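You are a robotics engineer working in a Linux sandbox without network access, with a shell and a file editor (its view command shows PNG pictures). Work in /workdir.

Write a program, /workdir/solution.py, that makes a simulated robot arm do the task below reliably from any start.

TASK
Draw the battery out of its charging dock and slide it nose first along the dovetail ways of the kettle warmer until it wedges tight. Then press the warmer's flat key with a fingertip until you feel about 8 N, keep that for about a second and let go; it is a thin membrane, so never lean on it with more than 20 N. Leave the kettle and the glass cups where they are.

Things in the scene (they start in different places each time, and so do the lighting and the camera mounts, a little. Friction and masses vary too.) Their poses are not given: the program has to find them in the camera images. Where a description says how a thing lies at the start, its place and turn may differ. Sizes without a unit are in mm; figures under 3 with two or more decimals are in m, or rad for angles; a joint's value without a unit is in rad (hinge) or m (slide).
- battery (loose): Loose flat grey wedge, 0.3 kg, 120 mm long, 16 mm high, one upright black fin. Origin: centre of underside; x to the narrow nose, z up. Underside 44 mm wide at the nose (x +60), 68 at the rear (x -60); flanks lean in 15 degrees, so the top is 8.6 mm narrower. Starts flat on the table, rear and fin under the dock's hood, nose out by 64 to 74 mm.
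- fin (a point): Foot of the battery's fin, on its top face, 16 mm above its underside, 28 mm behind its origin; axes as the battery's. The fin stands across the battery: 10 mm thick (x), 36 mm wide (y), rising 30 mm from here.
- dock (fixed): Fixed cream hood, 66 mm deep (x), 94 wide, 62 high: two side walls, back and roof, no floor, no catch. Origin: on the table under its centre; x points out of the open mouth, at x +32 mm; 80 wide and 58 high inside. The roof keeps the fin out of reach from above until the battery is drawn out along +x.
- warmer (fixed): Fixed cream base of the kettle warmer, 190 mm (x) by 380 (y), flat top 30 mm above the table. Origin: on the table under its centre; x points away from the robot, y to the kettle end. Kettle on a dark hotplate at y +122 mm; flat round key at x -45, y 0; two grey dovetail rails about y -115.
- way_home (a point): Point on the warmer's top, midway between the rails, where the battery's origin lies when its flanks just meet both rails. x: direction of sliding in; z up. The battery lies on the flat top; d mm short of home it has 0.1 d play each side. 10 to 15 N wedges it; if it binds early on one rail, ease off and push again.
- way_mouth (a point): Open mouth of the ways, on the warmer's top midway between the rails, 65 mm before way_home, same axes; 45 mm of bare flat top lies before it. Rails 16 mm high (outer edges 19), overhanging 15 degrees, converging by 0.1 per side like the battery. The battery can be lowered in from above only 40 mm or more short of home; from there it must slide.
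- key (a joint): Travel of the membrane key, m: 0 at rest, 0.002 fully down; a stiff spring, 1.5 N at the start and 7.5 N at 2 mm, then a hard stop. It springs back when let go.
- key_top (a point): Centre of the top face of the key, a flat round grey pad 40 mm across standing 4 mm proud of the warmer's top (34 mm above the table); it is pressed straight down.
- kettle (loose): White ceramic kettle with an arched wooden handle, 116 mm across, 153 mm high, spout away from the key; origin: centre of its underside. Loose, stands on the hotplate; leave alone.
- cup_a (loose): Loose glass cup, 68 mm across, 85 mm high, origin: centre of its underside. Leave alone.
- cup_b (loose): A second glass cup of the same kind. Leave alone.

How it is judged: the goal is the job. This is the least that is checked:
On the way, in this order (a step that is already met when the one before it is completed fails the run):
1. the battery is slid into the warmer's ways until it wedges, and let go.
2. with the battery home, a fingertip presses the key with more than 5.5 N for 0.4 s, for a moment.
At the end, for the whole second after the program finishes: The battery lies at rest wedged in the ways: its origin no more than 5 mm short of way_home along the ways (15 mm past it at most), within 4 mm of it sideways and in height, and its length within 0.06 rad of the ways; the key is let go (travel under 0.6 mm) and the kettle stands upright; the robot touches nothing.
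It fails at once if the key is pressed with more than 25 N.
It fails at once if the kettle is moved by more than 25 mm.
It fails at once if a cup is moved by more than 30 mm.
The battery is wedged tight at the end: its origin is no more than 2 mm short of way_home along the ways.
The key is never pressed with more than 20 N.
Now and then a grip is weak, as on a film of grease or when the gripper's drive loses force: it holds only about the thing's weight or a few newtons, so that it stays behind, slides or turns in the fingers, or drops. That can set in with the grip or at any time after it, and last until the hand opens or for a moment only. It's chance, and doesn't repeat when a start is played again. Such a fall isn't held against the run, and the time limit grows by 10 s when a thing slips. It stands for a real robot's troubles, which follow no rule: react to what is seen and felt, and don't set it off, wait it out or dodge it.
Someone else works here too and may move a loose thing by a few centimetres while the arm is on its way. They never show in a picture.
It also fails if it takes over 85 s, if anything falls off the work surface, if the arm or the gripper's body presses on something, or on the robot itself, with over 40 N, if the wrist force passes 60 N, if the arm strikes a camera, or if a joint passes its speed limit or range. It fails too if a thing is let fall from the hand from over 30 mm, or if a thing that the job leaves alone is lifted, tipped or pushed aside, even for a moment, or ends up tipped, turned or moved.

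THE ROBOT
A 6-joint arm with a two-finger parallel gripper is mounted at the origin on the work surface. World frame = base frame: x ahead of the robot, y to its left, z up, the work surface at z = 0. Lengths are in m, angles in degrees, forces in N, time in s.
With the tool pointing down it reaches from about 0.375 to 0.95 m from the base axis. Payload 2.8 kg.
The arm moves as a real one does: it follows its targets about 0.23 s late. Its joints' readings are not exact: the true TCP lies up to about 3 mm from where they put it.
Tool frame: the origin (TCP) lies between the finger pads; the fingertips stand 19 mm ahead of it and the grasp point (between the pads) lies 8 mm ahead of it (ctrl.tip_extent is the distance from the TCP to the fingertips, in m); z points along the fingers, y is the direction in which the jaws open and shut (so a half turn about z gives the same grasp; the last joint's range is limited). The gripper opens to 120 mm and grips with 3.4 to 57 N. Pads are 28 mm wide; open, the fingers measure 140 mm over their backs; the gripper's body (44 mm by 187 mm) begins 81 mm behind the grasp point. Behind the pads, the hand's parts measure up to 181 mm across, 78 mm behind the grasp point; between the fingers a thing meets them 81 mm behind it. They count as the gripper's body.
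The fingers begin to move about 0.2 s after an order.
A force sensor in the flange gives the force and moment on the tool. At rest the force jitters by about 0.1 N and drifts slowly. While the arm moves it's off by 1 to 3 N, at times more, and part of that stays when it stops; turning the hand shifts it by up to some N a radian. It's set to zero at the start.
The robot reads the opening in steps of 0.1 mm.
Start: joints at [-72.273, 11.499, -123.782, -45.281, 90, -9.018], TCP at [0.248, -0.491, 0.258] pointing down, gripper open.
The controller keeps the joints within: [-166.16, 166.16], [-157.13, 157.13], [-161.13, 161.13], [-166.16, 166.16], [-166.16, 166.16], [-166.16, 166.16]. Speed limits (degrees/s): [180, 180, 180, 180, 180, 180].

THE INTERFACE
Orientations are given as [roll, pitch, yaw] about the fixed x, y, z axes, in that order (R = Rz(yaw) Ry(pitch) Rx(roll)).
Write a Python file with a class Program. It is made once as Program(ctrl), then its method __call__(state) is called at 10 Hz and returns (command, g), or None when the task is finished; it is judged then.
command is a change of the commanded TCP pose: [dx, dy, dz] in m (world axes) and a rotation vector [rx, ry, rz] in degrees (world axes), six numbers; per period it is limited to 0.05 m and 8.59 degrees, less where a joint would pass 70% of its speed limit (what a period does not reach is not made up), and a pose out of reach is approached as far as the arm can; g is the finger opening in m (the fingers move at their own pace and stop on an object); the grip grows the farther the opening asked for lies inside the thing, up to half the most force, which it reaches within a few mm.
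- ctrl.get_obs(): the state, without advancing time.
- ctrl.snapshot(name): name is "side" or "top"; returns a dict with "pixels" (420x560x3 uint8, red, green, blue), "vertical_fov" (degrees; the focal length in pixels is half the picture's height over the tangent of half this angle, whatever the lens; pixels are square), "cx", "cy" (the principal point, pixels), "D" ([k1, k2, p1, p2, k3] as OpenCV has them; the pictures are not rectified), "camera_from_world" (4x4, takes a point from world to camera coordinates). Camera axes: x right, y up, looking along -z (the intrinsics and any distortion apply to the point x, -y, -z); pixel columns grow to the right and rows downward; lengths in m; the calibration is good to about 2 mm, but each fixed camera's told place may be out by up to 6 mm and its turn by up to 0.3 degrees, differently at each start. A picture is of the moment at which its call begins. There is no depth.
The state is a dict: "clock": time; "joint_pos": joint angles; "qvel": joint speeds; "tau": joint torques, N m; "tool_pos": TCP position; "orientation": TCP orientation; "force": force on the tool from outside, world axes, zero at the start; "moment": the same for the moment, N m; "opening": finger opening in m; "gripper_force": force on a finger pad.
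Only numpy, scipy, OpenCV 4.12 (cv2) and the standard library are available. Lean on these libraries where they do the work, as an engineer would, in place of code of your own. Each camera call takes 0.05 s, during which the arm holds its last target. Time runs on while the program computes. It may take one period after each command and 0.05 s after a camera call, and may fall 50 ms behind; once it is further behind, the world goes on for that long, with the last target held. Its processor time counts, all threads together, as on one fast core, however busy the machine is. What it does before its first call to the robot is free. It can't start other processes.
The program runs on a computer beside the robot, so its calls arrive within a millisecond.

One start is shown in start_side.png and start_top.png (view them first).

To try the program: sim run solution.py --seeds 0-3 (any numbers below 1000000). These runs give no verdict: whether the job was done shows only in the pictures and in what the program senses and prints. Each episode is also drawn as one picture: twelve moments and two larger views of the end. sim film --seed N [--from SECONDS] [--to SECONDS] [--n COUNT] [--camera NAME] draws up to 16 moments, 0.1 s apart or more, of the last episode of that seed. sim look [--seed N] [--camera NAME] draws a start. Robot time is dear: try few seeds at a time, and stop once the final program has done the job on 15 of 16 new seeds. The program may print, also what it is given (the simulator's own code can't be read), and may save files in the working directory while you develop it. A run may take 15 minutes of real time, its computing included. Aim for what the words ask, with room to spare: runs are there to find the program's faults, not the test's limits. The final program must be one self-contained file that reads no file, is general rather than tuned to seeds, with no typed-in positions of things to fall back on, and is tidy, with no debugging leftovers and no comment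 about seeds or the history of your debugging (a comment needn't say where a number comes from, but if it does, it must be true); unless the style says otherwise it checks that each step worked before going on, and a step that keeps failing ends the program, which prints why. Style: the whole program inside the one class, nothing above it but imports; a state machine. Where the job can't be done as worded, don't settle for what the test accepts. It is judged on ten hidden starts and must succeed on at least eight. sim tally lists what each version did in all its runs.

View /workdir/start_side.png

View /workdir/start_top.png

```bash
cd /workdir; ls -la; sim --help; nproc; python3 -c "import cv2,scipy,numpy;print(cv2.__version__,scipy.__version__,numpy.__version__)"
```

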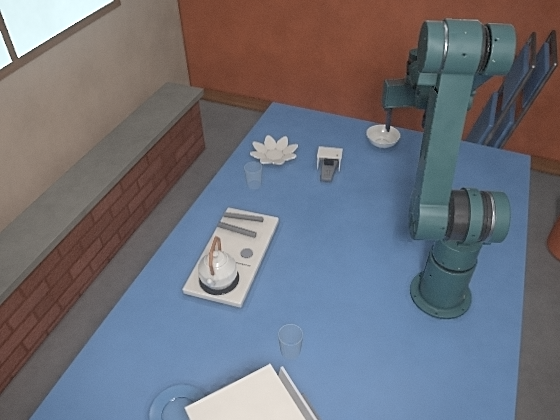

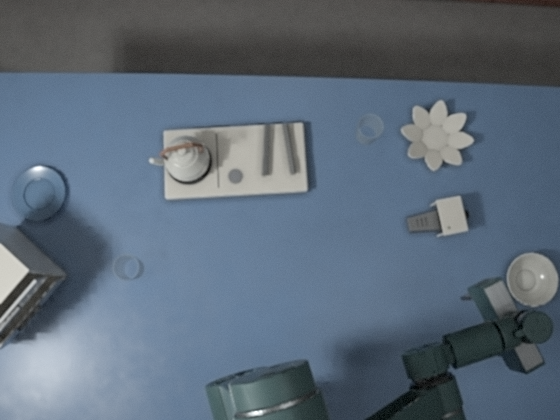

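```text
total 612
drwxr-xr-x  3 agent agent   4096 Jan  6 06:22 .
drwxr-xr-x 23 root  root    4096 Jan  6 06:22 ..
drwxr-xr-x  2 agent agent   4096 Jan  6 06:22 pics
-rw-r--r--  1 agent agent 315640 Jan  1  1970 start_side.png
-rw-r--r--  1 agent agent 294604 Jan  1  1970 start_top.png
usage: sim [-h] {run,look,film,tally} ...

positional arguments:
  {run,look,film,tally}

options:
  -h, --help            show this help message and exit
4
4.12.0 1.16.1 2.3.5
```

```bash
cd /workdir; sim run --help; sim look --help; sim film --help; sim tally; ls pics; for s in 1 2 3; do sim look --seed $s; done
```

```text
usage: sim run [-h] [--seeds SEEDS] [--film] program

positional arguments:
  program

options:
  -h, --help     show this help message and exit
  --seeds SEEDS
  --film
usage: sim look [-h] [--seed SEED] [--camera CAMERA]

options:
  -h, --help       show this help message and exit
  --seed SEED
  --camera CAMERA
usage: sim film [-h] [--seed SEED] [--from START] [--to STOP] [--n N]
                [--camera CAMERA]

options:
  -h, --help       show this help message and exit
  --seed SEED
  --from START
  --to STOP
  --n N
  --camera CAMERA
no runs yet
picture: /workdir/pics/look_1.png
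picture: /workdir/pics/look_2.png
picture: /workdir/pics/look_3.png
```

View /workdir/pics/look_1.png

View /workdir/pics/look_2.png

View /workdir/pics/look_3.png

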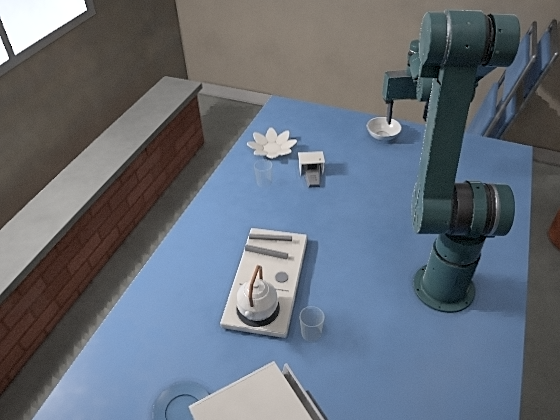

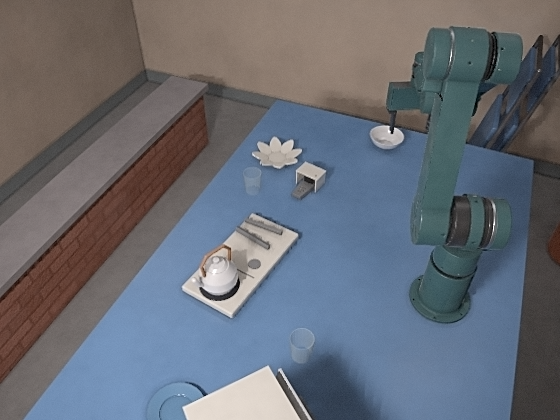

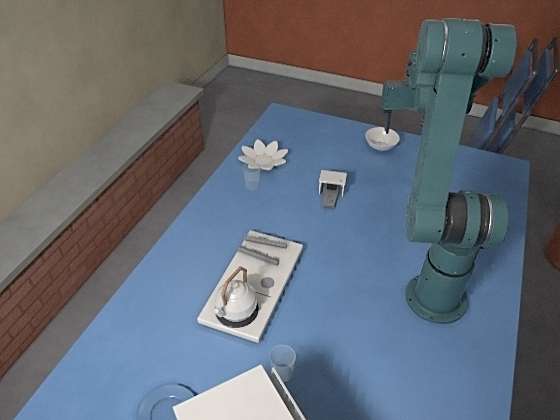

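```bash
cd /workdir; mkdir -p data; cat > grab.py <<'E'
import numpy as np, pickle, os, time
class Program:
    def __init__(s, ctrl): s.c=ctrl
    def __call__(s, st):
        d={n:[s.c.snapshot(n) for _ in range(3)] for n in ("top","side")}
        d['st']=st
        k=len(os.listdir('/workdir/data'))
        name='/workdir/data/%d.pkl'%int(abs(d['top'][0]['camera_from_world'][0,3])*1e7)
        pickle.dump(d,open(name,'wb'))
        print(name, s.c.tip_extent, [a for a in dir(s.c) if a[0]!='_'])
        return None
E
time sim run grab.py --seeds 0-11; ls data pics
```

```text
seed 0: ran (1.6 s)
  peaks (forces smoothed over 0.04 s; joint_speed as a share of its limit): {'wrist_N': 1.11, 'joint_speed': 0.01}
  printed:
    /workdir/data/597434.pkl 0.019 ['PlanningError', 'get_obs', 'snapshot', 'tip_extent']
seed 1: ran (1.6 s)
  peaks (forces smoothed over 0.04 s; joint_speed as a share of its limit): {'wrist_N': 1.11, 'joint_speed': 0.01}
  printed:
    /workdir/data/366202.pkl 0.019 ['PlanningError', 'get_obs', 'snapshot', 'tip_extent']
seed 2: ran (1.6 s)
  peaks (forces smoothed over 0.04 s; joint_speed as a share of its limit): {'wrist_N': 1.11, 'joint_speed': 0.01}
  printed:
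    /workdir/data/704395.pkl 0.019 ['PlanningError', 'get_obs', 'snapshot', 'tip_extent']
seed 3: ran (1.6 s)
  peaks (forces smoothed over 0.04 s; joint_speed as a share of its limit): {'wrist_N': 1.11, 'joint_speed': 0.01}
  printed:
    /workdir/data/504963.pkl 0.019 ['PlanningError', 'get_obs', 'snapshot', 'tip_extent']
seed 4: ran (1.6 s)
  peaks (forces smoothed over 0.04 s; joint_speed as a share of its limit): {'wrist_N': 1.11, 'joint_speed': 0.01}
  printed:
    /workdir/data/509386.pkl 0.019 ['PlanningError', 'get_obs', 'snapshot', 'tip_extent']
seed 5: ran (1.6 s)
  peaks (forces smoothed over 0.04 s; joint_speed as a share of its limit): {'wrist_N': 1.11, 'joint_speed': 0.01}
  printed:
    /workdir/data/522053.pkl 0.019 ['PlanningError', 'get_obs', 'snapshot', 'tip_extent']
seed 6: ran (1.6 s)
  peaks (forces smoothed over 0.04 s; joint_speed as a share of its limit): {'wrist_N': 1.11, 'joint_speed': 0.01}
  printed:
    /workdir/data/735050.pkl 0.019 ['PlanningError', 'get_obs', 'snapshot', 'tip_extent']
seed 7: ran (1.6 s)
  peaks (forces smoothed over 0.04 s; joint_speed as a share of its limit): {'wrist_N': 1.11, 'joint_speed': 0.01}
  printed:
    /workdir/data/550519.pkl 0.019 ['PlanningError', 'get_obs', 'snapshot', 'tip_extent']
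seed 8: ran (1.6 s)
  peaks (forces smoothed over 0.04 s; joint_speed as a share of its limit): {'wrist_N': 1.11, 'joint_speed': 0.01}
  printed:
    /workdir/data/836579.pkl 0.019 ['PlanningError', 'get_obs', 'snapshot', 'tip_extent']
seed 9: ran (1.6 s)
  peaks (forces smoothed over 0.04 s; joint_speed as a share of its limit): {'wrist_N': 1.11, 'joint_speed': 0.01}
  printed:
    /workdir/data/419209.pkl 0.019 ['PlanningError', 'get_obs', 'snapshot', 'tip_extent']
seed 10: ran (1.6 s)
  peaks (forces smoothed over 0.04 s; joint_speed as a share of its limit): {'wrist_N': 1.11, 'joint_speed': 0.01}
  printed:
    /workdir/data/790873.pkl 0.019 ['PlanningError', 'get_obs', 'snapshot', 'tip_extent']
seed 11: ran (1.6 s)
  peaks (forces smoothed over 0.04 s; joint_speed as a share of its limit): {'wrist_N': 1.11, 'joint_speed': 0.01}
  printed:
    /workdir/data/383131.pkl 0.019 ['PlanningError', 'get_obs', 'snapshot', 'tip_extent']
12 run
data:
366202.pkl
383131.pkl
419209.pkl
504963.pkl
509386.pkl
522053.pkl
550519.pkl
597434.pkl
704395.pkl
735050.pkl
790873.pkl
836579.pkl

pics:
look_1.png
look_2.png
look_3.png

real	0m35.846s
user	0m0.069s
sys	0m0.018s
```

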